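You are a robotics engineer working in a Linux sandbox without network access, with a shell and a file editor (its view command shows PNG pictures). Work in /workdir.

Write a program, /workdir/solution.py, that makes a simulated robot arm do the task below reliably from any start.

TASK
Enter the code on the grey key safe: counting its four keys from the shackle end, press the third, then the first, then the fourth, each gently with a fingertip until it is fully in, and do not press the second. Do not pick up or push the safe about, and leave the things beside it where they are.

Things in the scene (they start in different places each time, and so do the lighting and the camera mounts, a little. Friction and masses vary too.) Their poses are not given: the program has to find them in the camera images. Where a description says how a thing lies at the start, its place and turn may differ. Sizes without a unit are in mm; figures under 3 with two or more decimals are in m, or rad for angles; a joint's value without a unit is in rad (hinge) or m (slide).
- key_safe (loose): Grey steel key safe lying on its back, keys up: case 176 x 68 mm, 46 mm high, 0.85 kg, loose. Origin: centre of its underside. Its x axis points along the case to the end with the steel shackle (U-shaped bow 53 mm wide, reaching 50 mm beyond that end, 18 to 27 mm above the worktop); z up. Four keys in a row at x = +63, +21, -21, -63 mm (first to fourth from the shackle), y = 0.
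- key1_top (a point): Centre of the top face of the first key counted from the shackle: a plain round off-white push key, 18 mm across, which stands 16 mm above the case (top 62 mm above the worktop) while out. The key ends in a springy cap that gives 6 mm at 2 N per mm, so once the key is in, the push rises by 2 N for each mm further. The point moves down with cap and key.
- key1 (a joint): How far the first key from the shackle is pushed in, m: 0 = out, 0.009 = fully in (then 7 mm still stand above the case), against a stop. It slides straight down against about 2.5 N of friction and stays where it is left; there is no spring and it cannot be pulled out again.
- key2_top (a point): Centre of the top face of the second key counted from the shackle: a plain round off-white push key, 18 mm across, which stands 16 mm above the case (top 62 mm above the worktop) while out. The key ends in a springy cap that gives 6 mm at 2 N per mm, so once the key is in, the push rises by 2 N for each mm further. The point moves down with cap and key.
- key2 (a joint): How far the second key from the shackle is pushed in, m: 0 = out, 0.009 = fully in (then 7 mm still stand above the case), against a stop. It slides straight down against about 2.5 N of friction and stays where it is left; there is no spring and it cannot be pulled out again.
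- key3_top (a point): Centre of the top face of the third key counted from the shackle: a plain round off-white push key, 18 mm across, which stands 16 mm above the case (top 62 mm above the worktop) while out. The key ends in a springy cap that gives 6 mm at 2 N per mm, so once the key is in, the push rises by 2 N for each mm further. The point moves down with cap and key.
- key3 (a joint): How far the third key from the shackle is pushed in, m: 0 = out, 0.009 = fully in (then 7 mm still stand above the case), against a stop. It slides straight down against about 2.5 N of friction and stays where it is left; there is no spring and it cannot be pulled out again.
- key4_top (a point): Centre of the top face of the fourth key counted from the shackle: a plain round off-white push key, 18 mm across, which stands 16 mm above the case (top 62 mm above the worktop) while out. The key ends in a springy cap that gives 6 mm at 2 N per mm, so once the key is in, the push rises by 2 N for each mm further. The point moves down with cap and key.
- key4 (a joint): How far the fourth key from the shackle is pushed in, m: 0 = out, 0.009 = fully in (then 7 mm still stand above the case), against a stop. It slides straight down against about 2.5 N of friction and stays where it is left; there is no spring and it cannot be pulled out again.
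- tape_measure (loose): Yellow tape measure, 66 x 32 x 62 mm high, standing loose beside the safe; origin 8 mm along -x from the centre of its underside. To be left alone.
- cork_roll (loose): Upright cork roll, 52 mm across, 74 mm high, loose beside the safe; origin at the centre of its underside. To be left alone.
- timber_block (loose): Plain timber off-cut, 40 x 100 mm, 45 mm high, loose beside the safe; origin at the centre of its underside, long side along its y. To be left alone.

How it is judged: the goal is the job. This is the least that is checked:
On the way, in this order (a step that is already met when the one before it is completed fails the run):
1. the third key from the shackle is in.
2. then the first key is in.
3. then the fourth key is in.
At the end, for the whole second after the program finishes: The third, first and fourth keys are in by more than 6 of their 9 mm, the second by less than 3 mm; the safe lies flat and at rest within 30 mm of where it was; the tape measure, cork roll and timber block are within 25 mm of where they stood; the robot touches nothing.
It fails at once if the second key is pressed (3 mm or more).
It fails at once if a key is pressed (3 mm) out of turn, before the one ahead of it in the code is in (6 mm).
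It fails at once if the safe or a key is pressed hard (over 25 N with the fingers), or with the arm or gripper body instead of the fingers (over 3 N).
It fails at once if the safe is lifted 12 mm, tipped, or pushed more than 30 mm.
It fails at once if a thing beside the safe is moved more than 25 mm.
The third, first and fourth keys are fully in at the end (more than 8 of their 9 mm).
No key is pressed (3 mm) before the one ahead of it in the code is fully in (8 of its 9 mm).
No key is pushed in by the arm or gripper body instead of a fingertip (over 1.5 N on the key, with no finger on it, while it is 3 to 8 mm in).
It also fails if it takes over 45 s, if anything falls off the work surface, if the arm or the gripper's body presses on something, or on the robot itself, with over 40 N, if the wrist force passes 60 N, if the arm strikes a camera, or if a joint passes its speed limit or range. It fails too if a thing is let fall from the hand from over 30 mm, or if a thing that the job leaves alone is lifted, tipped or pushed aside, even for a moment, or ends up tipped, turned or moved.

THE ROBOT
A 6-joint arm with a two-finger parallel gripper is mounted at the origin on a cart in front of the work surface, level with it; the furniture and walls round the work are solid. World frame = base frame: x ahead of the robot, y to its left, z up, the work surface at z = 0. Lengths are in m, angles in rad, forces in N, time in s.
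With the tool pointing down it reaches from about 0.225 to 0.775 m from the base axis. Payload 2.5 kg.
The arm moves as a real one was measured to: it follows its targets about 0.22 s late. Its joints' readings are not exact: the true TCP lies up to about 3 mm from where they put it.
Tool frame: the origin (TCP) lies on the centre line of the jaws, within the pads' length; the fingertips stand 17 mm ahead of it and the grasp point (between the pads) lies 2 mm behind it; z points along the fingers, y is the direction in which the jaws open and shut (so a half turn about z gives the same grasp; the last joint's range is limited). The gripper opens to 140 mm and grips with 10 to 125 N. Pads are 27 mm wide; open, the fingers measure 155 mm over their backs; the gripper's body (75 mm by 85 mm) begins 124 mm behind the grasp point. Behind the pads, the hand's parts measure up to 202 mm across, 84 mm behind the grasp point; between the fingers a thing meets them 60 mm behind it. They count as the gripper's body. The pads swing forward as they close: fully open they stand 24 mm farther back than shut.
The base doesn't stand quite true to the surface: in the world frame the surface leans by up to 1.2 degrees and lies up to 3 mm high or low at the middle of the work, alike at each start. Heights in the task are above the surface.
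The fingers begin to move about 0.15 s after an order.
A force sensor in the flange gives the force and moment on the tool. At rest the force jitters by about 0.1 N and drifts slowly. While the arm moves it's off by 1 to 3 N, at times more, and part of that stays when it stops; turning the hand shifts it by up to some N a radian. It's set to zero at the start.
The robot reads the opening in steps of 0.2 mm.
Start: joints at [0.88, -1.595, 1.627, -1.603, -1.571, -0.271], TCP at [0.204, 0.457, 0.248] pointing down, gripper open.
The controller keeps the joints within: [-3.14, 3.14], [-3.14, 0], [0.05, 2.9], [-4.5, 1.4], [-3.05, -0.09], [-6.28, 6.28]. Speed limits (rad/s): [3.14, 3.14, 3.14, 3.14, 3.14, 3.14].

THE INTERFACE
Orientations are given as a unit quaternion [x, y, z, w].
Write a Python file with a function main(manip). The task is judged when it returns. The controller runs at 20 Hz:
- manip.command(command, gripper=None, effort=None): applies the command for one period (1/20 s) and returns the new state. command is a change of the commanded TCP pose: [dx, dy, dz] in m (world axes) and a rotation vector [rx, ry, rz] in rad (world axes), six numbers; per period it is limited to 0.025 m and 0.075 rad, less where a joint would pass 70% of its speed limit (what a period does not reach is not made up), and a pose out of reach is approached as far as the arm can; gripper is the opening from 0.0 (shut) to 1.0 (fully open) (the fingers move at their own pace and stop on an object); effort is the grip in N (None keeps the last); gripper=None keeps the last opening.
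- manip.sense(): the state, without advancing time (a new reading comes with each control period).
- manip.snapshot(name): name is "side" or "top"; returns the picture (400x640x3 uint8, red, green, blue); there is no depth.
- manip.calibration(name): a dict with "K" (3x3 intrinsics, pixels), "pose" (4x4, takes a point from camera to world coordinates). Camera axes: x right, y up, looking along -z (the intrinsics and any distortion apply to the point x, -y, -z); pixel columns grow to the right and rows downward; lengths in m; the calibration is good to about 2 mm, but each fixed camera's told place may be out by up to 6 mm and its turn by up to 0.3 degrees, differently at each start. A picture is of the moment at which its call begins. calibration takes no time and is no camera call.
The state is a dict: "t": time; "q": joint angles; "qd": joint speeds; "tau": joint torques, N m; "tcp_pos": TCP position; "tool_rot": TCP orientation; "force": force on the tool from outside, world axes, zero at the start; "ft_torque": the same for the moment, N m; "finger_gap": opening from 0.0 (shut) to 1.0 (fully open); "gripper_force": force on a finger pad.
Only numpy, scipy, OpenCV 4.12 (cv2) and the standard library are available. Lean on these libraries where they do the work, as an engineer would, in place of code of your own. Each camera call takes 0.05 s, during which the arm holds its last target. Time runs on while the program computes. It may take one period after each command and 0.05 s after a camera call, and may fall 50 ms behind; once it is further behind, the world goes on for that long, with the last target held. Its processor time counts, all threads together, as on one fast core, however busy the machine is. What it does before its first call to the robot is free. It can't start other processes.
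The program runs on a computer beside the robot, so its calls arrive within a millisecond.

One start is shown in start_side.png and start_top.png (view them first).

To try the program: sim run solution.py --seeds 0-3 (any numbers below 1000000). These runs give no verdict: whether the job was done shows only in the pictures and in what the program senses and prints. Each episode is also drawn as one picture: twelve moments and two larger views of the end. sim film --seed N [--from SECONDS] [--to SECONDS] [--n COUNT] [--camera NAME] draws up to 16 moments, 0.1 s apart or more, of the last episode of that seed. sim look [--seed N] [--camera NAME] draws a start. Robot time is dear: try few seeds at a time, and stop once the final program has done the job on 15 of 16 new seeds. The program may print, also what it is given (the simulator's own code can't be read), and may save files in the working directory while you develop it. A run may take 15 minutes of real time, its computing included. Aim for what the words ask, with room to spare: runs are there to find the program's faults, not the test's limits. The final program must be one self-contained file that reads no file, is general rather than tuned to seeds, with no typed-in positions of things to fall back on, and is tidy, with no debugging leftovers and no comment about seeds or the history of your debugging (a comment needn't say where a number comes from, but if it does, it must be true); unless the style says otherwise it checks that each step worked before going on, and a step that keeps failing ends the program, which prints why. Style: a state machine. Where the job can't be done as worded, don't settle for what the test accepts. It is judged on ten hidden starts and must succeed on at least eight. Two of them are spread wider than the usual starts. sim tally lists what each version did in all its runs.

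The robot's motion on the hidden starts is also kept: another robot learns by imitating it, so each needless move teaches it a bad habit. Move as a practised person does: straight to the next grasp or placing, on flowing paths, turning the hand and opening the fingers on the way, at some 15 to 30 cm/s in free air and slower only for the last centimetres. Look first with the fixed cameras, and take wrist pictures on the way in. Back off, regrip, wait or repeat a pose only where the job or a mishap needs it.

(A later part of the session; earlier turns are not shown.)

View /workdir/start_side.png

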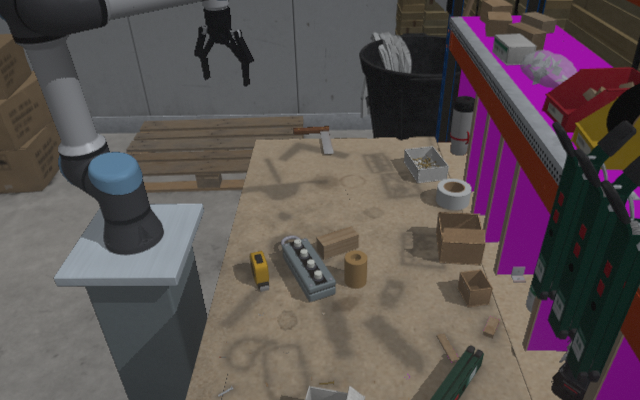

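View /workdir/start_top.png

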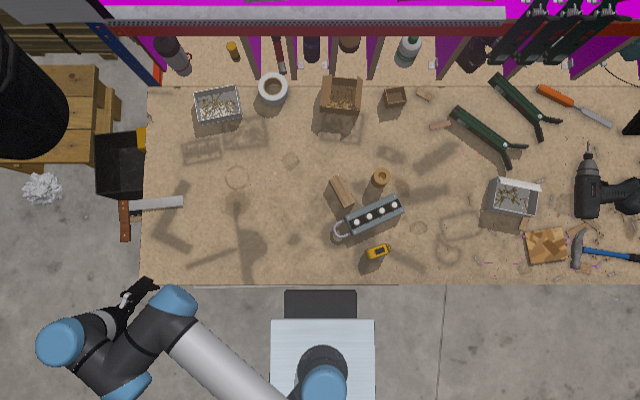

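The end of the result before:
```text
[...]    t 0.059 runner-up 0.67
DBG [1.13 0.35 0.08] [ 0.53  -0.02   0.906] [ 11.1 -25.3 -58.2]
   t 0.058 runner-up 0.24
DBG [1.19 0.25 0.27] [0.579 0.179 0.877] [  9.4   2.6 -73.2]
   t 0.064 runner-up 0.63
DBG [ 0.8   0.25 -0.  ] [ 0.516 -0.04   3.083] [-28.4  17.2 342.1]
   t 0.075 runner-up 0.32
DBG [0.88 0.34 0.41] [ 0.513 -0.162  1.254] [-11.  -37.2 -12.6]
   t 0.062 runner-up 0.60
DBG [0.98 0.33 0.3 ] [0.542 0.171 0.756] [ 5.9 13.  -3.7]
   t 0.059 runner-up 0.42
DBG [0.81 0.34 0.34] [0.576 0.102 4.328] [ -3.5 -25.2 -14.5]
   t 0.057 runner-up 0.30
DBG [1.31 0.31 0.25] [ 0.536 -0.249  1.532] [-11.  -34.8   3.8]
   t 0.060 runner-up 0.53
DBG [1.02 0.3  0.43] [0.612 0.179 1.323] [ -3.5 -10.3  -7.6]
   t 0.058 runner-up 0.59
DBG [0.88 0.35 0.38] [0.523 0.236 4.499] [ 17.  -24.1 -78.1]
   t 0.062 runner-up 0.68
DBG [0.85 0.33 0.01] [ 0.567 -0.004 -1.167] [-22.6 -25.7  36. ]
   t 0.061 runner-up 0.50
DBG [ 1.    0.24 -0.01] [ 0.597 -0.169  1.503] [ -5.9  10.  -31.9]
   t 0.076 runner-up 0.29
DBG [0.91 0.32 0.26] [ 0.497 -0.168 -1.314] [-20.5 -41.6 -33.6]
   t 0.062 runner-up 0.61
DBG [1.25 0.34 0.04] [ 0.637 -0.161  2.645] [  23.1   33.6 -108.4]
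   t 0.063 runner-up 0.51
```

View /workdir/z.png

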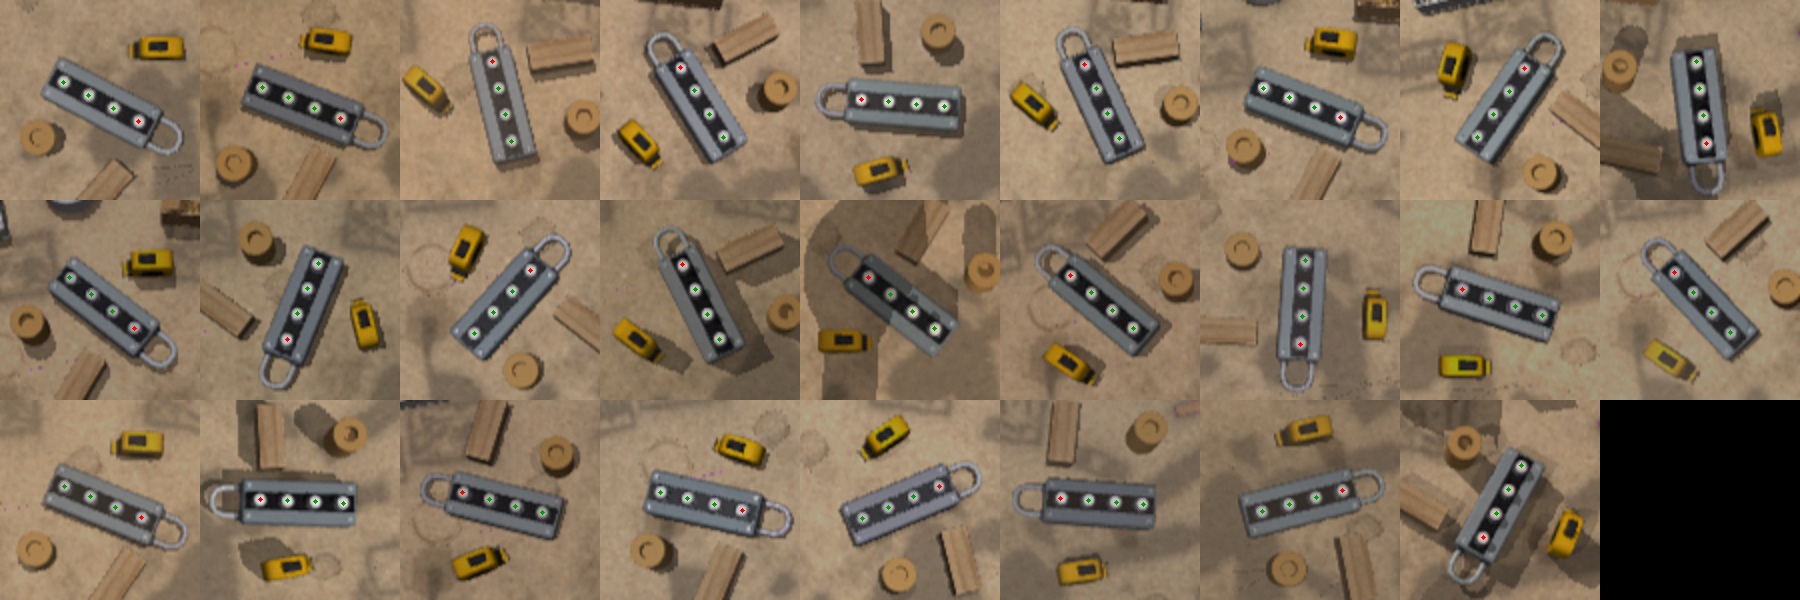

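```bash
cd /workdir; cp solution.py vis.py; cat vis.py > t1.py; cat >> t1.py <<'E'

import pickle,os
def main(manip):
    top,side=View(manip,'top'),View(manip,'side')
    rec={'top':(manip.snapshot('top'),manip.calibration('top')),'side':(manip.snapshot('side'),manip.calibration('side')),'log':[],'pics':[]}
    pose=find_safe(top,side); rec['pose']=pose
    s=manip.sense(); cmd=np.array(s['tcp_pos']); 
    ya=Rotation.from_quat(s['tool_rot']).apply([0,1,0])
    turn=(pose[2]-np.arctan2(ya[1],ya[0])+np.pi/2)%np.pi-np.pi/2
    def go(p,dyaw=0,tag=''):
        nonlocal cmd
        s=manip.command(np.r_[p-cmd,0,0,dyaw],gripper=0.0,effort=30); cmd=p.copy()
        rec['log'].append((tag,cmd.copy(),s)); return s
    def pic(): rec['pics'].append((manip.sense(),manip.snapshot('side')))
    def follow(ctrl,vend,turn=0,vmax=.28,acc=.5,pics=False):
        pts=BPoly(np.array(ctrl)[:,None],[0,1])(np.linspace(0,1,200))
        L=np.r_[0,np.cumsum(np.linalg.norm(np.diff(pts,axis=0),axis=1))]
        v=np.minimum(vmax,np.sqrt(np.minimum(2*acc*L+.02**2,vend**2+2*acc*.6*(L[-1]-L))))
        T=np.r_[0,np.cumsum(np.diff(L)/((v[1:]+v[:-1])/2))]
        n=int(np.ceil(T[-1]/PERIOD)); done=0
        for i in range(1,n+1):
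            t=T[-1]*i/n; u=min(1,i/n/.85); a=turn*u*u*(3-2*u)
            go(np.array([np.interp(t,T,c) for c in pts.T]),a-done,'travel'); done=a
            if pics and n-i in (12,8,4,0): pic()
    keys=to_world(pose,on_row(KEY_X,KEY_TOP))+TIP_AHEAD*UP
    for j,k in enumerate(CODE):
        h=keys[k-1]+.014*UP
        if j==0: follow([cmd,cmd+(h-cmd)*[.5,.5,0],h+.09*UP,h+.05*UP,h],.02,turn,pics=True)
        else: follow([cmd,cmd+.04*UP,cmd+.04*UP,h+.02*UP,h+.02*UP,h],.02)
        for i in range(6): s=go(cmd,0,'wait')
        pic()
        f0=s['force'][2]
        for i in range(80):
            f=s['force'][2]-f0
            z=s['tcp_pos'][2]-np.clip((8-f)/CAP_RATE,-.002,.004)
            s=go(np.r_[cmd[:2],max(z,cmd[2]-.001,keys[0,2]-.025)],0,f'press{k}')
            if f>7.5: break
        pic()
    follow([cmd,cmd+.08*UP],.02)
    for i in range(6): s=go(cmd,0,'wait')
    pic()
    pickle.dump(rec,open(f'data/r{len(os.listdir("data")):03d}.pkl','wb'))
E
sim run t1.py --seeds 1; ls data pics
```

```text
seed 1: ran (19.35 s)
  peaks (forces smoothed over 0.04 s; joint_speed as a share of its limit): {'wrist_N': 7.83, 'joint_speed': 0.19}
  printed:
    DBG [1.16 0.39 0.38] [0.496 0.134 4.33 ] [  9.  -15.2   2.2]
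seed 1 drawn, picture: /workdir/pics/film_3_1.png
1 run
data:
r002.pkl
s000_877.pkl
s001_878.pkl

pics:
film_3_1.png
look_1.png
```

View /workdir/pics/film_3_1.png

```bash
cd /workdir; cat > show.py <<'E'
import pickle,sys,numpy as np,cv2
import vis as S
class M:
    def __init__(s,d): s.d=d
    def snapshot(s,n): return s.d[n][0]
    def calibration(s,n): return s.d[n][1]
r=pickle.load(open(sys.argv[1],'rb'))
np.set_printoptions(precision=2,suppress=True,linewidth=150)
for i,(tag,c,s) in enumerate(r['log']):
    if tag!='travel' or i%3==0: print(tag,'%.2f'%s['t'],'%.1f'%(c[2]*1000-17),(s['tcp_pos']-[c[0],c[1],.017])*1000,s['force'],'%.2f'%s['finger_gap'])
v=S.View(M(r),'side'); c=v.project(np.r_[r['pose'][:2],.08]).astype(int); ims=[]
for s,im in r['pics']:
    im=cv2.resize(np.ascontiguousarray(im[c[1]-45:c[1]+35,c[0]-40:c[0]+40,::-1]),None,fx=6,fy=6,interpolation=cv2.INTER_CUBIC)
    k=v.project(s['tcp_pos']-[0,0,.017])
    cv2.circle(im,tuple(np.round((k-c+[40,45])*6+2.5).astype(int).tolist()),2,(0,0,255),-1); ims.append(im)
while len(ims)%4: ims.append(ims[0]*0)
cv2.imwrite('z.png',np.vstack([np.hstack(ims[i:i+4]) for i in range(0,len(ims),4)]))
E
python3 show.py data/r002.pkl
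```

View /workdir/z.png

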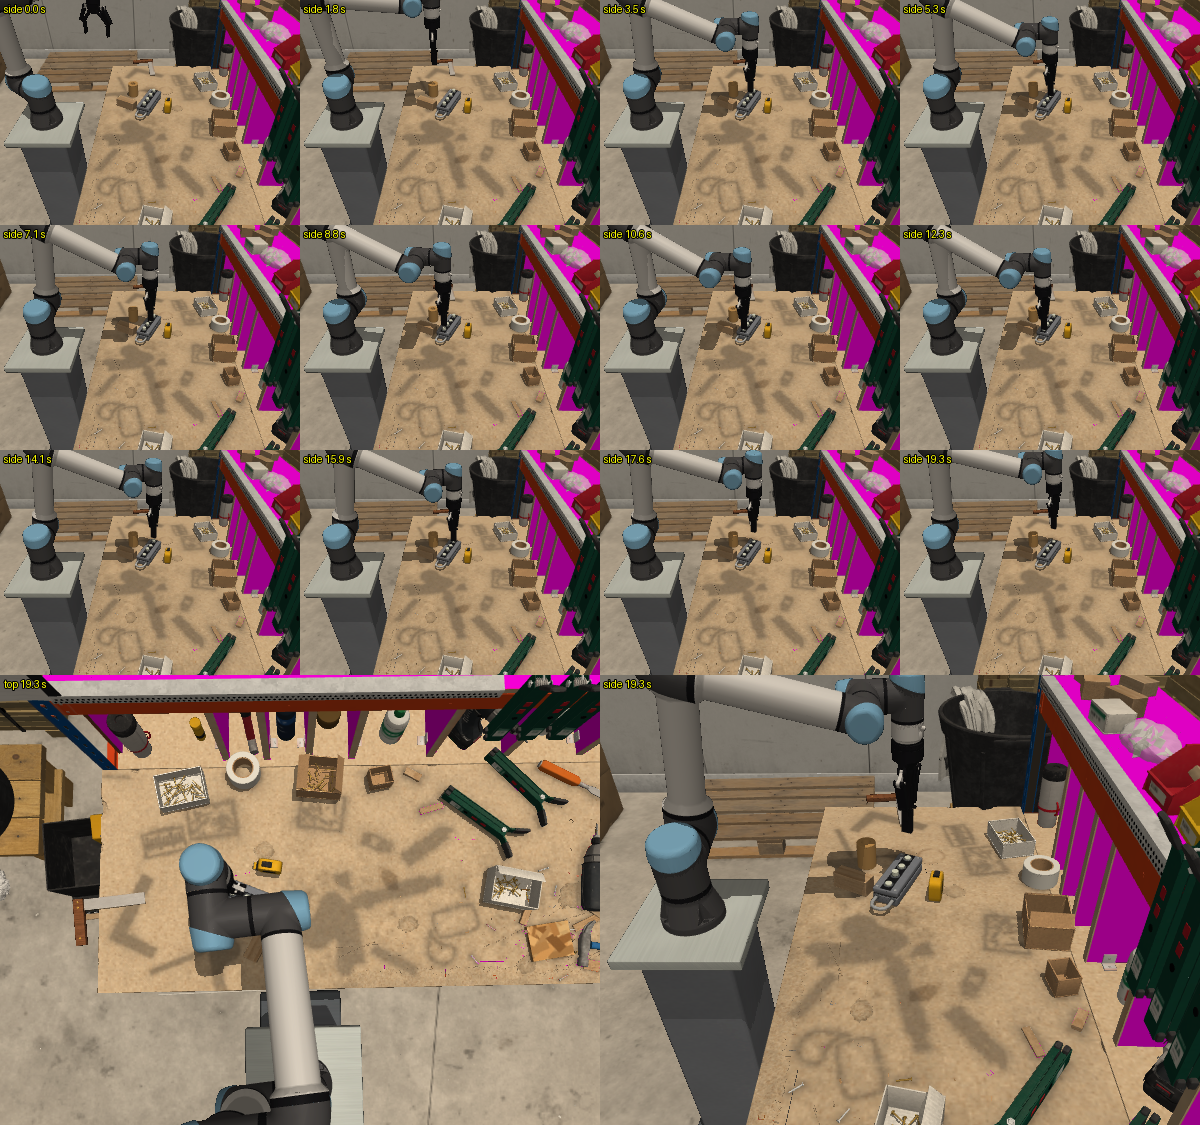

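```text
travel 0.25 231.2 [ -1.53   1.54 231.2 ] [-0.08  0.02 -0.29] 1.00
travel 0.40 231.1 [ -8.28   8.35 231.2 ] [-0.03  0.69 -0.11] 0.93
travel 0.55 230.5 [-18.18  18.38 231.1 ] [-0.45  1.26  0.25] 0.66
travel 0.70 228.8 [-28.66  29.23 230.67] [-1.02  0.39 -1.16] 0.39
travel 0.85 225.3 [-36.79  37.97 229.34] [-1.96 -0.21  0.03] 0.13
travel 1.00 220.4 [-39.44  41.19 226.56] [-2.08 -0.85  1.21] 0.00
travel 1.15 214.0 [-40.02  42.07 222.26] [-3.63 -1.08 -1.39] 0.00
travel 1.30 206.1 [-40.    42.19 216.51] [-4.08 -0.73  1.65] 0.00
travel 1.45 196.6 [-39.76  42.01 209.27] [-3.4   0.12 -0.38] 0.00
travel 1.60 184.9 [-39.33  41.62 200.43] [-6.24  0.63 -0.85] 0.00
travel 1.75 170.6 [-38.59  40.86 189.65] [-7.    0.01 -0.38] 0.00
travel 1.90 153.3 [-35.56  37.78 176.42] [-6.49  0.27  1.06] 0.00
travel 2.05 134.0 [-28.63  30.56 160.46] [-7.48  0.51  0.35] 0.00
travel 2.25 113.3 [-15.73  16.73 138.69] [-7.12  1.66  0.01] 0.00
travel 2.45 94.8 [ -6.14   6.57 116.45] [-8.29  0.73  0.21] 0.00
travel 2.65 82.2 [-1.56  1.72 96.97] [-8.37  1.41  0.34] 0.00
travel 2.80 76.0 [-0.42  0.5  86.64] [-8.67  1.59  0.34] 0.00
wait 2.90 76.0 [-0.21  0.21 81.42] [-9.11  1.54 -0.17] 0.00
wait 2.95 76.0 [-0.12  0.14 79.68] [-9.25  1.29  0.06] 0.00
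wait 3.00 76.0 [-0.13  0.08 78.4 ] [-9.21  1.2   0.19] 0.00
wait 3.05 76.0 [-0.1   0.06 77.56] [-8.44  1.26  0.28] 0.00
wait 3.10 76.0 [-0.07  0.03 77.01] [-8.97  1.59  0.51] 0.00
wait 3.15 76.0 [-0.04  0.02 76.65] [-8.4   1.7   0.45] 0.00
press3 3.25 75.0 [-0.02  0.01 76.27] [-8.17  1.67  0.19] 0.00
press3 3.30 74.0 [-0.    0.01 76.12] [-8.89  1.17  0.59] 0.00
press3 3.35 73.0 [ 0.02  0.01 75.81] [-8.9   1.11  0.58] 0.00
press3 3.40 72.0 [ 0.03  0.01 75.31] [-8.76  1.41  0.95] 0.00
press3 3.45 71.6 [ 0.02  0.   74.65] [-8.82  1.84  0.74] 0.00
press3 3.50 70.8 [ 0.01  0.01 73.92] [-8.41  1.82 -0.04] 0.00
press3 3.55 69.9 [ 0.01 -0.   73.19] [-7.96  2.09 -0.02] 0.00
press3 3.60 69.2 [ 0.01  0.01 72.47] [-8.09  1.68 -0.26] 0.00
press3 3.65 68.5 [ 0.01  0.01 71.71] [-8.46  1.5  -0.19] 0.00
press3 3.70 67.7 [-0.    0.01 70.95] [-8.49  1.35 -0.41] 0.00
press3 3.75 67.0 [-0.    0.01 70.19] [-7.96  1.75 -0.31] 0.00
press3 3.80 66.2 [-0.    0.01 69.44] [-8.33  1.93 -0.26] 0.00
press3 3.85 65.4 [ 0.    0.01 68.7 ] [-8.5   1.97 -0.25] 0.00
press3 3.90 64.7 [ 0.   -0.   67.94] [-9.03  1.7   0.35] 0.00
press3 3.95 63.9 [ 0.   -0.   67.19] [-8.65  1.42  0.16] 0.00
press3 4.00 63.2 [ 0.01 -0.   66.44] [-8.8   1.68  0.16] 0.00
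press3 4.05 62.4 [ 0.01 -0.   65.68] [-8.94  1.79  0.19] 0.00
press3 4.10 61.7 [ 0.    0.01 64.93] [-8.85  1.75 -0.42] 0.00
press3 4.15 60.9 [-0.    0.01 64.18] [-8.44  1.48  0.18] 0.00
press3 4.20 60.2 [ 0.02 -0.   63.44] [-8.85  1.06  1.11] 0.00
press3 4.25 59.8 [ 0.04 -0.01 62.75] [-9.41  0.98  2.16] 0.00
press3 4.30 59.6 [ 0.05 -0.02 62.05] [-9.6   1.43  2.48] 0.00
press3 4.35 59.1 [ 0.05 -0.02 61.41] [-9.92  1.58  2.47] 0.00
press3 4.40 58.4 [ 0.05 -0.02 60.86] [-9.78  1.23  2.42] 0.00
press3 4.45 57.8 [ 0.06 -0.02 60.34] [-9.84  0.85  2.22] 0.00
press3 4.50 57.2 [ 0.05 -0.03 59.8 ] [-9.34  0.95  2.71] 0.00
press3 4.55 56.9 [ 0.06 -0.03 59.25] [-9.3   1.11  2.28] 0.00
press3 4.60 56.2 [ 0.06 -0.04 58.71] [-9.18  0.86  2.36] 0.00
press3 4.65 55.7 [ 0.06 -0.04 58.18] [-9.42  0.45  2.73] 0.00
press3 4.70 55.3 [ 0.07 -0.04 57.63] [-9.67  0.7   2.35] 0.00
press3 4.75 54.6 [ 0.06 -0.04 57.09] [-9.19  1.31  2.64] 0.00
press3 4.80 54.2 [ 0.06 -0.04 56.56] [-9.05  1.37  2.83] 0.00
press3 4.85 53.8 [ 0.07 -0.05 56.03] [-8.85  0.96  2.92] 0.00
press3 4.90 53.3 [ 0.06 -0.05 55.51] [-9.3   0.85  3.07] 0.00
press3 4.95 52.8 [ 0.07 -0.05 55.02] [-9.18  0.37  2.65] 0.00
press3 5.00 52.1 [ 0.08 -0.06 54.53] [-9.45  0.23  2.78] 0.00
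press3 5.05 51.7 [ 0.07 -0.06 54.04] [-9.42  0.72  2.84] 0.00
press3 5.10 51.2 [ 0.08 -0.06 53.53] [-9.19  1.1   2.94] 0.00
press3 5.15 50.8 [ 0.09 -0.07 53.04] [-9.49  0.85  4.61] 0.00
press3 5.20 51.1 [ 0.11 -0.07 52.59] [-9.89  1.    5.15] 0.00
press3 5.25 50.9 [ 0.12 -0.08 52.2 ] [-10.32   1.06   5.56] 0.00
press3 5.30 50.8 [ 0.13 -0.08 51.93] [-10.4    0.8    6.41] 0.00
press3 5.35 50.9 [ 0.13 -0.08 51.72] [-10.64   0.8    6.73] 0.00
press3 5.40 50.9 [ 0.14 -0.08 51.56] [-10.78   0.61   7.23] 0.00
press3 5.45 50.9 [ 0.14 -0.07 51.46] [-11.03   0.56   7.36] 0.00
press3 5.50 50.9 [ 0.14 -0.08 51.39] [-10.94   0.52   7.55] 0.00
press3 5.55 50.9 [ 0.15 -0.07 51.36] [-11.08   0.7    7.65] 0.00
press3 5.60 51.0 [ 0.15 -0.08 51.34] [-11.23   0.73   7.66] 0.00
press3 5.65 50.9 [ 0.15 -0.07 51.34] [-11.28   0.69   7.52] 0.00
press3 5.70 50.9 [ 0.15 -0.08 51.34] [-11.04   0.66   7.63] 0.00
press3 5.75 50.9 [ 0.15 -0.08 51.33] [-11.06   0.81   7.61] 0.00
press3 5.80 50.9 [ 0.14 -0.08 51.32] [-11.13   0.67   7.79] 0.00
press3 5.85 51.0 [ 0.15 -0.08 51.31] [-11.18   0.72   7.74] 0.00
press3 5.90 51.0 [ 0.15 -0.08 51.31] [-11.12   0.67   7.8 ] 0.00
press3 5.95 51.0 [ 0.15 -0.07 51.32] [-11.31   0.75   7.54] 0.00
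press3 6.00 50.9 [ 0.15 -0.08 51.33] [-11.58   0.43   7.76] 0.00
press3 6.05 51.0 [ 0.15 -0.08 51.34] [-11.21   0.85   7.66] 0.00
press3 6.10 50.9 [ 0.15 -0.08 51.33] [-11.35   0.71   7.94] 0.00
press3 6.15 51.1 [ 0.15 -0.08 51.33] [-11.3    0.67   7.74] 0.00
press3 6.20 51.0 [ 0.15 -0.08 51.35] [-11.25   0.83   7.81] 0.00
press3 6.25 51.0 [ 0.15 -0.08 51.36] [-11.3    0.8    7.75] 0.00
press3 6.30 51.0 [ 0.15 -0.08 51.37] [-11.21   0.59   7.55] 0.00
press3 6.35 50.9 [ 0.15 -0.08 51.38] [-11.3    0.48   7.37] 0.00
press3 6.40 50.8 [ 0.15 -0.08 51.38] [-11.35   0.56   7.68] 0.00
press3 6.45 51.0 [ 0.15 -0.08 51.36] [-11.32   0.61   7.6 ] 0.00
press3 6.50 50.9 [ 0.15 -0.07 51.34] [-11.28   0.61   7.65] 0.00
press3 6.55 50.9 [ 0.15 -0.08 51.34] [-11.14   0.67   7.59] 0.00
press3 6.60 50.9 [ 0.14 -0.07 51.33] [-11.09   0.79   7.58] 0.00
press3 6.65 50.9 [ 0.15 -0.08 51.33] [-11.36   0.77   7.66] 0.00
press3 6.70 50.9 [ 0.15 -0.08 51.32] [-11.3    0.6    7.65] 0.00
press3 6.75 50.9 [ 0.15 -0.08 51.31] [-11.18   0.81   7.68] 0.00
press3 6.80 50.9 [ 0.15 -0.08 51.31] [-11.32   0.7    7.41] 0.00
press3 6.85 50.8 [ 0.16 -0.08 51.32] [-11.26   0.67   7.78] 0.00
press3 6.90 51.0 [ 0.15 -0.08 51.31] [-11.39   0.64   7.66] 0.00
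press3 6.95 50.9 [ 0.15 -0.08 51.3 ] [-11.15   0.79   7.57] 0.00
press3 7.00 50.9 [ 0.15 -0.08 51.3 ] [-11.24   0.73   7.72] 0.00
press3 7.05 50.9 [ 0.15 -0.08 51.3 ] [-11.13   0.45   7.54] 0.00
press3 7.10 50.8 [ 0.15 -0.08 51.29] [-11.19   0.52   7.64] 0.00
press3 7.15 50.9 [ 0.15 -0.08 51.29] [-11.19   0.57   7.89] 0.00
press3 7.20 51.0 [ 0.15 -0.08 51.28] [-11.29   0.45   7.78] 0.00
travel 7.30 52.6 [ 0.15 -0.08 51.31] [-11.33   0.55   7.46] 0.00
travel 7.45 64.7 [ 0.2   0.28 52.95] [-9.89  0.97  3.71] 0.00
travel 7.60 83.8 [ 3.88  9.83 61.3 ] [-8.3   1.93 -1.18] 0.00
travel 7.75 91.4 [11.61 28.2  76.04] [-8.21  1.28  1.05] 0.00
travel 7.90 92.3 [12.97 30.82 86.63] [-8.68  1.73  0.49] 0.00
travel 8.05 88.7 [10.63 24.94 90.67] [-9.41  2.2  -0.19] 0.00
travel 8.20 79.4 [ 5.28 11.92 89.04] [-8.6   1.93 -0.05] 0.00
wait 8.35 76.0 [ 1.68  3.65 82.77] [-9.06  0.96  0.07] 0.00
wait 8.40 76.0 [ 1.08  2.38 80.78] [-8.31  1.47  0.15] 0.00
wait 8.45 76.0 [ 0.67  1.55 79.24] [-8.29  1.64 -0.54] 0.00
wait 8.50 76.0 [ 0.46  0.99 78.19] [-8.29  1.46  0.27] 0.00
wait 8.55 76.0 [ 0.27  0.64 77.42] [-8.67  1.68  0.45] 0.00
wait 8.60 76.0 [ 0.16  0.41 76.91] [-8.81  1.85  0.16] 0.00
press1 8.70 75.0 [ 0.06  0.17 76.38] [-8.83  1.51  0.36] 0.00
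press1 8.75 74.0 [ 0.05  0.11 76.19] [-8.52  1.54  0.57] 0.00
press1 8.80 73.0 [ 0.05  0.07 75.86] [-8.8   1.63  0.3 ] 0.00
press1 8.85 72.0 [ 0.05  0.04 75.35] [-8.61  1.54  0.67] 0.00
press1 8.90 71.6 [ 0.04  0.02 74.68] [-8.86  1.39  0.73] 0.00
press1 8.95 71.0 [ 0.02  0.02 73.93] [-8.84  1.5   0.15] 0.00
press1 9.00 70.0 [ 0.01  0.01 73.21] [-8.68  1.39  0.25] 0.00
press1 9.05 69.3 [ 0.    0.01 72.5 ] [-8.25  1.39  0.16] 0.00
press1 9.10 68.5 [ 0.01  0.   71.76] [-8.57  1.04  0.2 ] 0.00
press1 9.15 67.8 [ 0.    0.01 71.01] [-8.22  1.01  0.77] 0.00
press1 9.20 67.3 [ 0.    0.01 70.26] [-8.29  1.31  0.72] 0.00
press1 9.25 66.5 [-0.    0.01 69.53] [-8.16  1.57  0.51] 0.00
press1 9.30 65.7 [ 0.    0.   68.83] [-8.44  1.88  0.46] 0.00
press1 9.35 65.0 [ 0.01 -0.   68.14] [-8.72  1.46  0.51] 0.00
press1 9.40 64.3 [-0.    0.   67.41] [-8.77  1.54 -0.01] 0.00
press1 9.45 63.4 [ 0.    0.   66.68] [-8.62  1.23  0.44] 0.00
press1 9.50 62.8 [ 0.01 -0.   65.96] [-8.33  1.25  0.26] 0.00
press1 9.55 62.0 [ 0.    0.   65.21] [-8.29  1.71  0.5 ] 0.00
press1 9.60 61.4 [ 0.   -0.   64.47] [-8.46  1.69  1.19] 0.00
press1 9.65 61.0 [ 0.03 -0.02 63.78] [-8.82  1.21  2.5 ] 0.00
press1 9.70 60.9 [ 0.05 -0.02 63.13] [-9.04  1.5   2.96] 0.00
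press1 9.75 60.5 [ 0.05 -0.03 62.53] [-9.27  1.47  3.23] 0.00
press1 9.80 60.1 [ 0.05 -0.03 62.04] [-9.84  1.09  3.15] 0.00
press1 9.85 59.5 [ 0.05 -0.03 61.6 ] [-9.83  1.17  2.89] 0.00
press1 9.90 59.0 [ 0.05 -0.03 61.16] [-9.86  1.14  2.56] 0.00
press1 9.95 58.4 [ 0.06 -0.03 60.71] [-9.86  1.04  2.36] 0.00
press1 10.00 57.8 [ 0.06 -0.04 60.22] [-9.52  1.1   2.2 ] 0.00
press1 10.05 57.2 [ 0.06 -0.04 59.71] [-9.19  1.21  2.87] 0.00
press1 10.10 57.1 [ 0.06 -0.05 59.18] [-9.3   1.02  2.44] 0.00
press1 10.15 56.3 [ 0.06 -0.05 58.66] [-8.99  0.94  2.91] 0.00
press1 10.20 56.0 [ 0.06 -0.05 58.17] [-8.68  0.84  2.89] 0.00
press1 10.25 55.5 [ 0.07 -0.05 57.68] [-9.    0.72  2.44] 0.00
press1 10.30 54.8 [ 0.07 -0.06 57.2 ] [-8.83  0.73  2.43] 0.00
press1 10.35 54.3 [ 0.07 -0.06 56.72] [-9.24  0.57  2.8 ] 0.00
press1 10.40 54.0 [ 0.07 -0.06 56.2 ] [-8.92  0.94  2.6 ] 0.00
press1 10.45 53.4 [ 0.07 -0.07 55.7 ] [-8.88  1.13  3.07] 0.00
press1 10.50 53.2 [ 0.07 -0.07 55.21] [-8.79  1.13  2.9 ] 0.00
press1 10.55 52.6 [ 0.08 -0.07 54.73] [-8.83  1.06  2.54] 0.00
press1 10.60 51.9 [ 0.08 -0.08 54.28] [-8.71  1.    2.98] 0.00
press1 10.65 51.7 [ 0.1  -0.09 53.82] [-9.43  1.    3.99] 0.00
press1 10.70 51.7 [ 0.11 -0.09 53.37] [-9.8   0.84  4.87] 0.00
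press1 10.75 51.7 [ 0.11 -0.1  52.97] [-9.87  0.89  5.48] 0.00
press1 10.80 51.6 [ 0.12 -0.1  52.67] [-10.34   0.72   6.17] 0.00
press1 10.85 51.7 [ 0.13 -0.1  52.46] [-10.43   1.04   6.62] 0.00
press1 10.90 51.7 [ 0.14 -0.11 52.31] [-10.21   0.84   7.04] 0.00
press1 10.95 51.8 [ 0.14 -0.11 52.21] [-10.42   0.99   7.08] 0.00
press1 11.00 51.7 [ 0.15 -0.11 52.16] [-10.53   0.62   7.  ] 0.00
press1 11.05 51.6 [ 0.15 -0.11 52.12] [-10.57   1.06   7.15] 0.00
press1 11.10 51.6 [ 0.15 -0.11 52.09] [-10.58   0.89   7.34] 0.00
press1 11.15 51.7 [ 0.15 -0.11 52.05] [-10.61   0.9    6.98] 0.00
press1 11.20 51.5 [ 0.16 -0.11 52.03] [-10.46   0.84   7.3 ] 0.00
press1 11.25 51.6 [ 0.15 -0.11 52.  ] [-10.67   0.89   7.4 ] 0.00
press1 11.30 51.6 [ 0.15 -0.12 51.97] [-10.74   0.84   7.2 ] 0.00
press1 11.35 51.5 [ 0.15 -0.11 51.96] [-10.5    0.75   7.18] 0.00
press1 11.40 51.5 [ 0.15 -0.12 51.95] [-10.63   0.81   7.62] 0.00
press1 11.45 51.7 [ 0.15 -0.11 51.93] [-10.6    0.74   7.46] 0.00
press1 11.50 51.6 [ 0.16 -0.11 51.92] [-10.62   0.77   7.42] 0.00
press1 11.55 51.5 [ 0.15 -0.12 51.93] [-10.48   0.86   7.55] 0.00
press1 11.60 51.6 [ 0.16 -0.11 51.93] [-10.63   0.87   7.59] 0.00
press1 11.65 51.6 [ 0.15 -0.12 51.93] [-10.55   0.78   7.38] 0.00
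press1 11.70 51.5 [ 0.15 -0.11 51.95] [-10.72   0.54   7.49] 0.00
press1 11.75 51.6 [ 0.15 -0.12 51.95] [-10.54   0.95   7.48] 0.00
press1 11.80 51.6 [ 0.15 -0.12 51.95] [-10.69   0.55   7.34] 0.00
press1 11.85 51.5 [ 0.15 -0.12 51.95] [-10.57   0.58   7.48] 0.00
press1 11.90 51.6 [ 0.15 -0.12 51.95] [-10.72   0.85   7.44] 0.00
press1 11.95 51.6 [ 0.15 -0.12 51.94] [-10.84   0.55   7.42] 0.00
press1 12.00 51.6 [ 0.15 -0.12 51.95] [-10.49   0.34   7.22] 0.00
press1 12.05 51.5 [ 0.16 -0.12 51.95] [-10.8    0.57   7.45] 0.00
press1 12.10 51.6 [ 0.15 -0.12 51.93] [-10.68   0.74   7.27] 0.00
press1 12.15 51.5 [ 0.15 -0.12 51.92] [-10.75   0.71   7.26] 0.00
press1 12.20 51.5 [ 0.16 -0.11 51.92] [-10.61   0.8    7.15] 0.00
press1 12.25 51.4 [ 0.15 -0.11 51.9 ] [-10.49   0.75   7.48] 0.00
press1 12.30 51.6 [ 0.16 -0.12 51.88] [-10.72   0.92   7.7 ] 0.00
press1 12.35 51.6 [ 0.15 -0.12 51.86] [-10.6    0.43   7.65] 0.00
travel 12.50 55.9 [ 0.11 -0.12 52.02] [-10.55   0.82   7.26] 0.00
travel 12.65 70.7 [-0.67 -1.71 55.27] [-8.83  1.22  1.01] 0.00
travel 12.80 85.8 [ -7.01 -17.5   65.87] [-8.72  0.49 -0.59] 0.00
travel 12.95 91.3 [-13.78 -35.48  79.08] [-8.72  0.38  0.94] 0.00
travel 13.10 92.6 [-14.68 -38.51  87.6 ] [-9.29  1.46  0.35] 0.00
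travel 13.25 91.8 [-12.67 -33.51  91.26] [-7.34  2.35  0.71] 0.00
travel 13.40 87.9 [ -9.61 -25.43  91.7 ] [-8.51  0.7   0.2 ] 0.00
travel 13.55 79.3 [ -4.65 -12.59  88.84] [-8.21  2.    0.45] 0.00
wait 13.70 76.0 [-1.47 -3.93 82.56] [-8.58  1.45 -0.7 ] 0.00
wait 13.75 76.0 [-0.99 -2.58 80.67] [-8.11  1.52 -0.01] 0.00
wait 13.80 76.0 [-0.69 -1.68 79.12] [-7.98  1.05 -0.44] 0.00
wait 13.85 76.0 [-0.47 -1.09 78.06] [-8.38  1.74 -0.55] 0.00
wait 13.90 76.0 [-0.32 -0.7  77.34] [-8.7   1.65 -0.22] 0.00
wait 13.95 76.0 [-0.21 -0.46 76.86] [-8.88  1.42 -0.19] 0.00
press4 14.05 75.0 [-0.09 -0.18 76.36] [-8.49  1.4   0.17] 0.00
press4 14.10 74.0 [-0.05 -0.11 76.18] [-8.95  1.58  0.31] 0.00
press4 14.15 73.0 [-0.01 -0.07 75.85] [-8.38  1.31  0.31] 0.00
press4 14.20 72.1 [ 0.   -0.04 75.34] [-8.23  1.56  0.49] 0.00
press4 14.25 71.7 [ 0.01 -0.03 74.68] [-8.46  1.31  0.86] 0.00
press4 14.30 71.2 [ 0.   -0.02 73.96] [-8.73  1.27  0.18] 0.00
press4 14.35 70.2 [-0.01 -0.01 73.26] [-8.74  1.11  0.43] 0.00
press4 14.40 69.6 [-0.  -0.  72.6] [-8.98  1.35  0.42] 0.00
press4 14.45 68.9 [ 0.  -0.  71.9] [-9.37  1.55  0.06] 0.00
press4 14.50 68.0 [ 0.  -0.  71.2] [-9.03  1.78 -0.31] 0.00
press4 14.55 67.2 [ 0.   0.  70.5] [-8.78  1.59  0.07] 0.00
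press4 14.60 66.6 [ 0.    0.   69.76] [-8.26  1.75  0.06] 0.00
press4 14.65 65.9 [ 0.    0.   69.01] [-8.53  1.3   0.45] 0.00
press4 14.70 65.3 [-0.    0.   68.28] [-8.08  1.54  0.34] 0.00
press4 14.75 64.5 [-0.01  0.   67.56] [-8.21  1.15  0.21] 0.00
press4 14.80 63.8 [-0.    0.   66.87] [-8.48  1.41  0.28] 0.00
press4 14.85 63.1 [ 0.    0.   66.17] [-8.61  1.72  0.67] 0.00
press4 14.90 62.6 [ 0.    0.   65.46] [-8.67  1.74  0.21] 0.00
press4 14.95 61.7 [-0.    0.   64.75] [-8.87  1.43  0.33] 0.00
press4 15.00 61.0 [-0.    0.01 64.07] [-8.38  0.91  0.49] 0.00
press4 15.05 60.4 [ 0.01  0.   63.37] [-9.01  1.46  0.63] 0.00
press4 15.10 59.8 [ 0.03 -0.   62.7 ] [-9.18  0.29  2.31] 0.00
press4 15.15 59.9 [ 0.05 -0.01 62.07] [-9.67  0.39  2.57] 0.00
press4 15.20 59.5 [ 0.05 -0.01 61.48] [-9.14  0.66  2.18] 0.00
press4 15.25 58.7 [ 0.05 -0.01 60.99] [-9.21  1.1   1.95] 0.00
press4 15.30 58.1 [ 0.06 -0.01 60.54] [-9.73  1.19  2.04] 0.00
press4 15.35 57.7 [ 0.06 -0.01 60.03] [-9.06  0.82  2.49] 0.00
press4 15.40 57.4 [ 0.06 -0.02 59.51] [-8.99  0.99  2.41] 0.00
press4 15.45 56.8 [ 0.06 -0.03 59.  ] [-9.07  0.58  2.53] 0.00
press4 15.50 56.4 [ 0.06 -0.02 58.52] [-8.9   0.59  2.29] 0.00
press4 15.55 55.8 [ 0.06 -0.03 58.05] [-9.3   0.77  2.29] 0.00
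press4 15.60 55.3 [ 0.07 -0.03 57.58] [-9.44  0.48  2.21] 0.00
press4 15.65 54.8 [ 0.07 -0.03 57.08] [-9.44  0.66  2.06] 0.00
press4 15.70 54.2 [ 0.07 -0.04 56.58] [-9.55  0.36  2.12] 0.00
press4 15.75 53.7 [ 0.07 -0.04 56.08] [-9.77  1.17  2.15] 0.00
press4 15.80 53.3 [ 0.07 -0.05 55.56] [-9.38  0.92  2.03] 0.00
press4 15.85 52.7 [ 0.07 -0.04 55.06] [-9.56  1.02  2.51] 0.00
press4 15.90 52.4 [ 0.07 -0.05 54.55] [-9.63  0.9   2.05] 0.00
press4 15.95 51.7 [ 0.07 -0.05 54.05] [-9.64  0.68  2.38] 0.00
press4 16.00 51.3 [ 0.08 -0.06 53.56] [-9.7   0.39  2.48] 0.00
press4 16.05 50.9 [ 0.08 -0.05 53.07] [-9.92  0.65  3.16] 0.00
press4 16.10 50.7 [ 0.09 -0.07 52.61] [-10.02   0.21   4.31] 0.00
press4 16.15 50.9 [ 0.11 -0.06 52.21] [-10.05   0.31   4.76] 0.00
press4 16.20 50.7 [ 0.12 -0.06 51.89] [-10.9    0.3    5.45] 0.00
press4 16.25 50.7 [ 0.13 -0.07 51.65] [-10.85   0.28   5.91] 0.00
press4 16.30 50.7 [ 0.14 -0.07 51.48] [-10.95   0.57   6.23] 0.00
press4 16.35 50.7 [ 0.14 -0.07 51.35] [-11.06   0.2    6.49] 0.00
press4 16.40 50.7 [ 0.14 -0.06 51.26] [-10.96   0.04   6.64] 0.00
press4 16.45 50.7 [ 0.14 -0.06 51.2 ] [-10.98   0.18   6.83] 0.00
press4 16.50 50.7 [ 0.15 -0.06 51.17] [-11.2    0.13   6.93] 0.00
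press4 16.55 50.7 [ 0.15 -0.06 51.13] [-11.52   0.43   6.87] 0.00
press4 16.60 50.7 [ 0.14 -0.07 51.12] [-11.25   0.22   6.92] 0.00
press4 16.65 50.7 [ 0.15 -0.07 51.12] [-11.16   0.28   7.08] 0.00
press4 16.70 50.8 [ 0.15 -0.06 51.1 ] [-11.59   0.23   7.08] 0.00
press4 16.75 50.7 [ 0.15 -0.06 51.1 ] [-11.49   0.29   7.35] 0.00
press4 16.80 50.9 [ 0.15 -0.06 51.11] [-11.42   0.15   7.  ] 0.00
travel 16.95 55.2 [ 0.11 -0.07 51.26] [-11.36   0.08   6.66] 0.00
travel 17.10 70.4 [-0.   -0.06 54.5 ] [-8.66  1.43 -0.48] 0.00
travel 17.25 93.7 [-0.04 -0.01 65.73] [-8.61  1.15 -1.19] 0.00
travel 17.40 112.4 [ 0.25  0.03 84.61] [-8.65  0.68 -0.59] 0.00
travel 17.55 124.8 [  0.37   0.05 103.57] [-8.46  1.95 -0.69] 0.00
travel 17.70 130.9 [  0.3    0.04 118.08] [-8.32  2.24 -0.58] 0.00
wait 17.75 130.9 [  0.26   0.04 121.65] [-8.46  1.76  0.39] 0.00
wait 17.80 130.9 [  0.24   0.03 124.52] [-8.85  1.59  0.57] 0.00
wait 17.85 130.9 [  0.2    0.02 126.63] [-7.9   1.65  0.29] 0.00
wait 17.90 130.9 [  0.15   0.03 128.09] [-8.23  1.54 -0.11] 0.00
wait 17.95 130.9 [  0.12   0.01 129.06] [-8.74  1.46 -0.24] 0.00
wait 18.00 130.9 [  0.08   0.01 129.69] [-8.79  1.44 -0.04] 0.00
```

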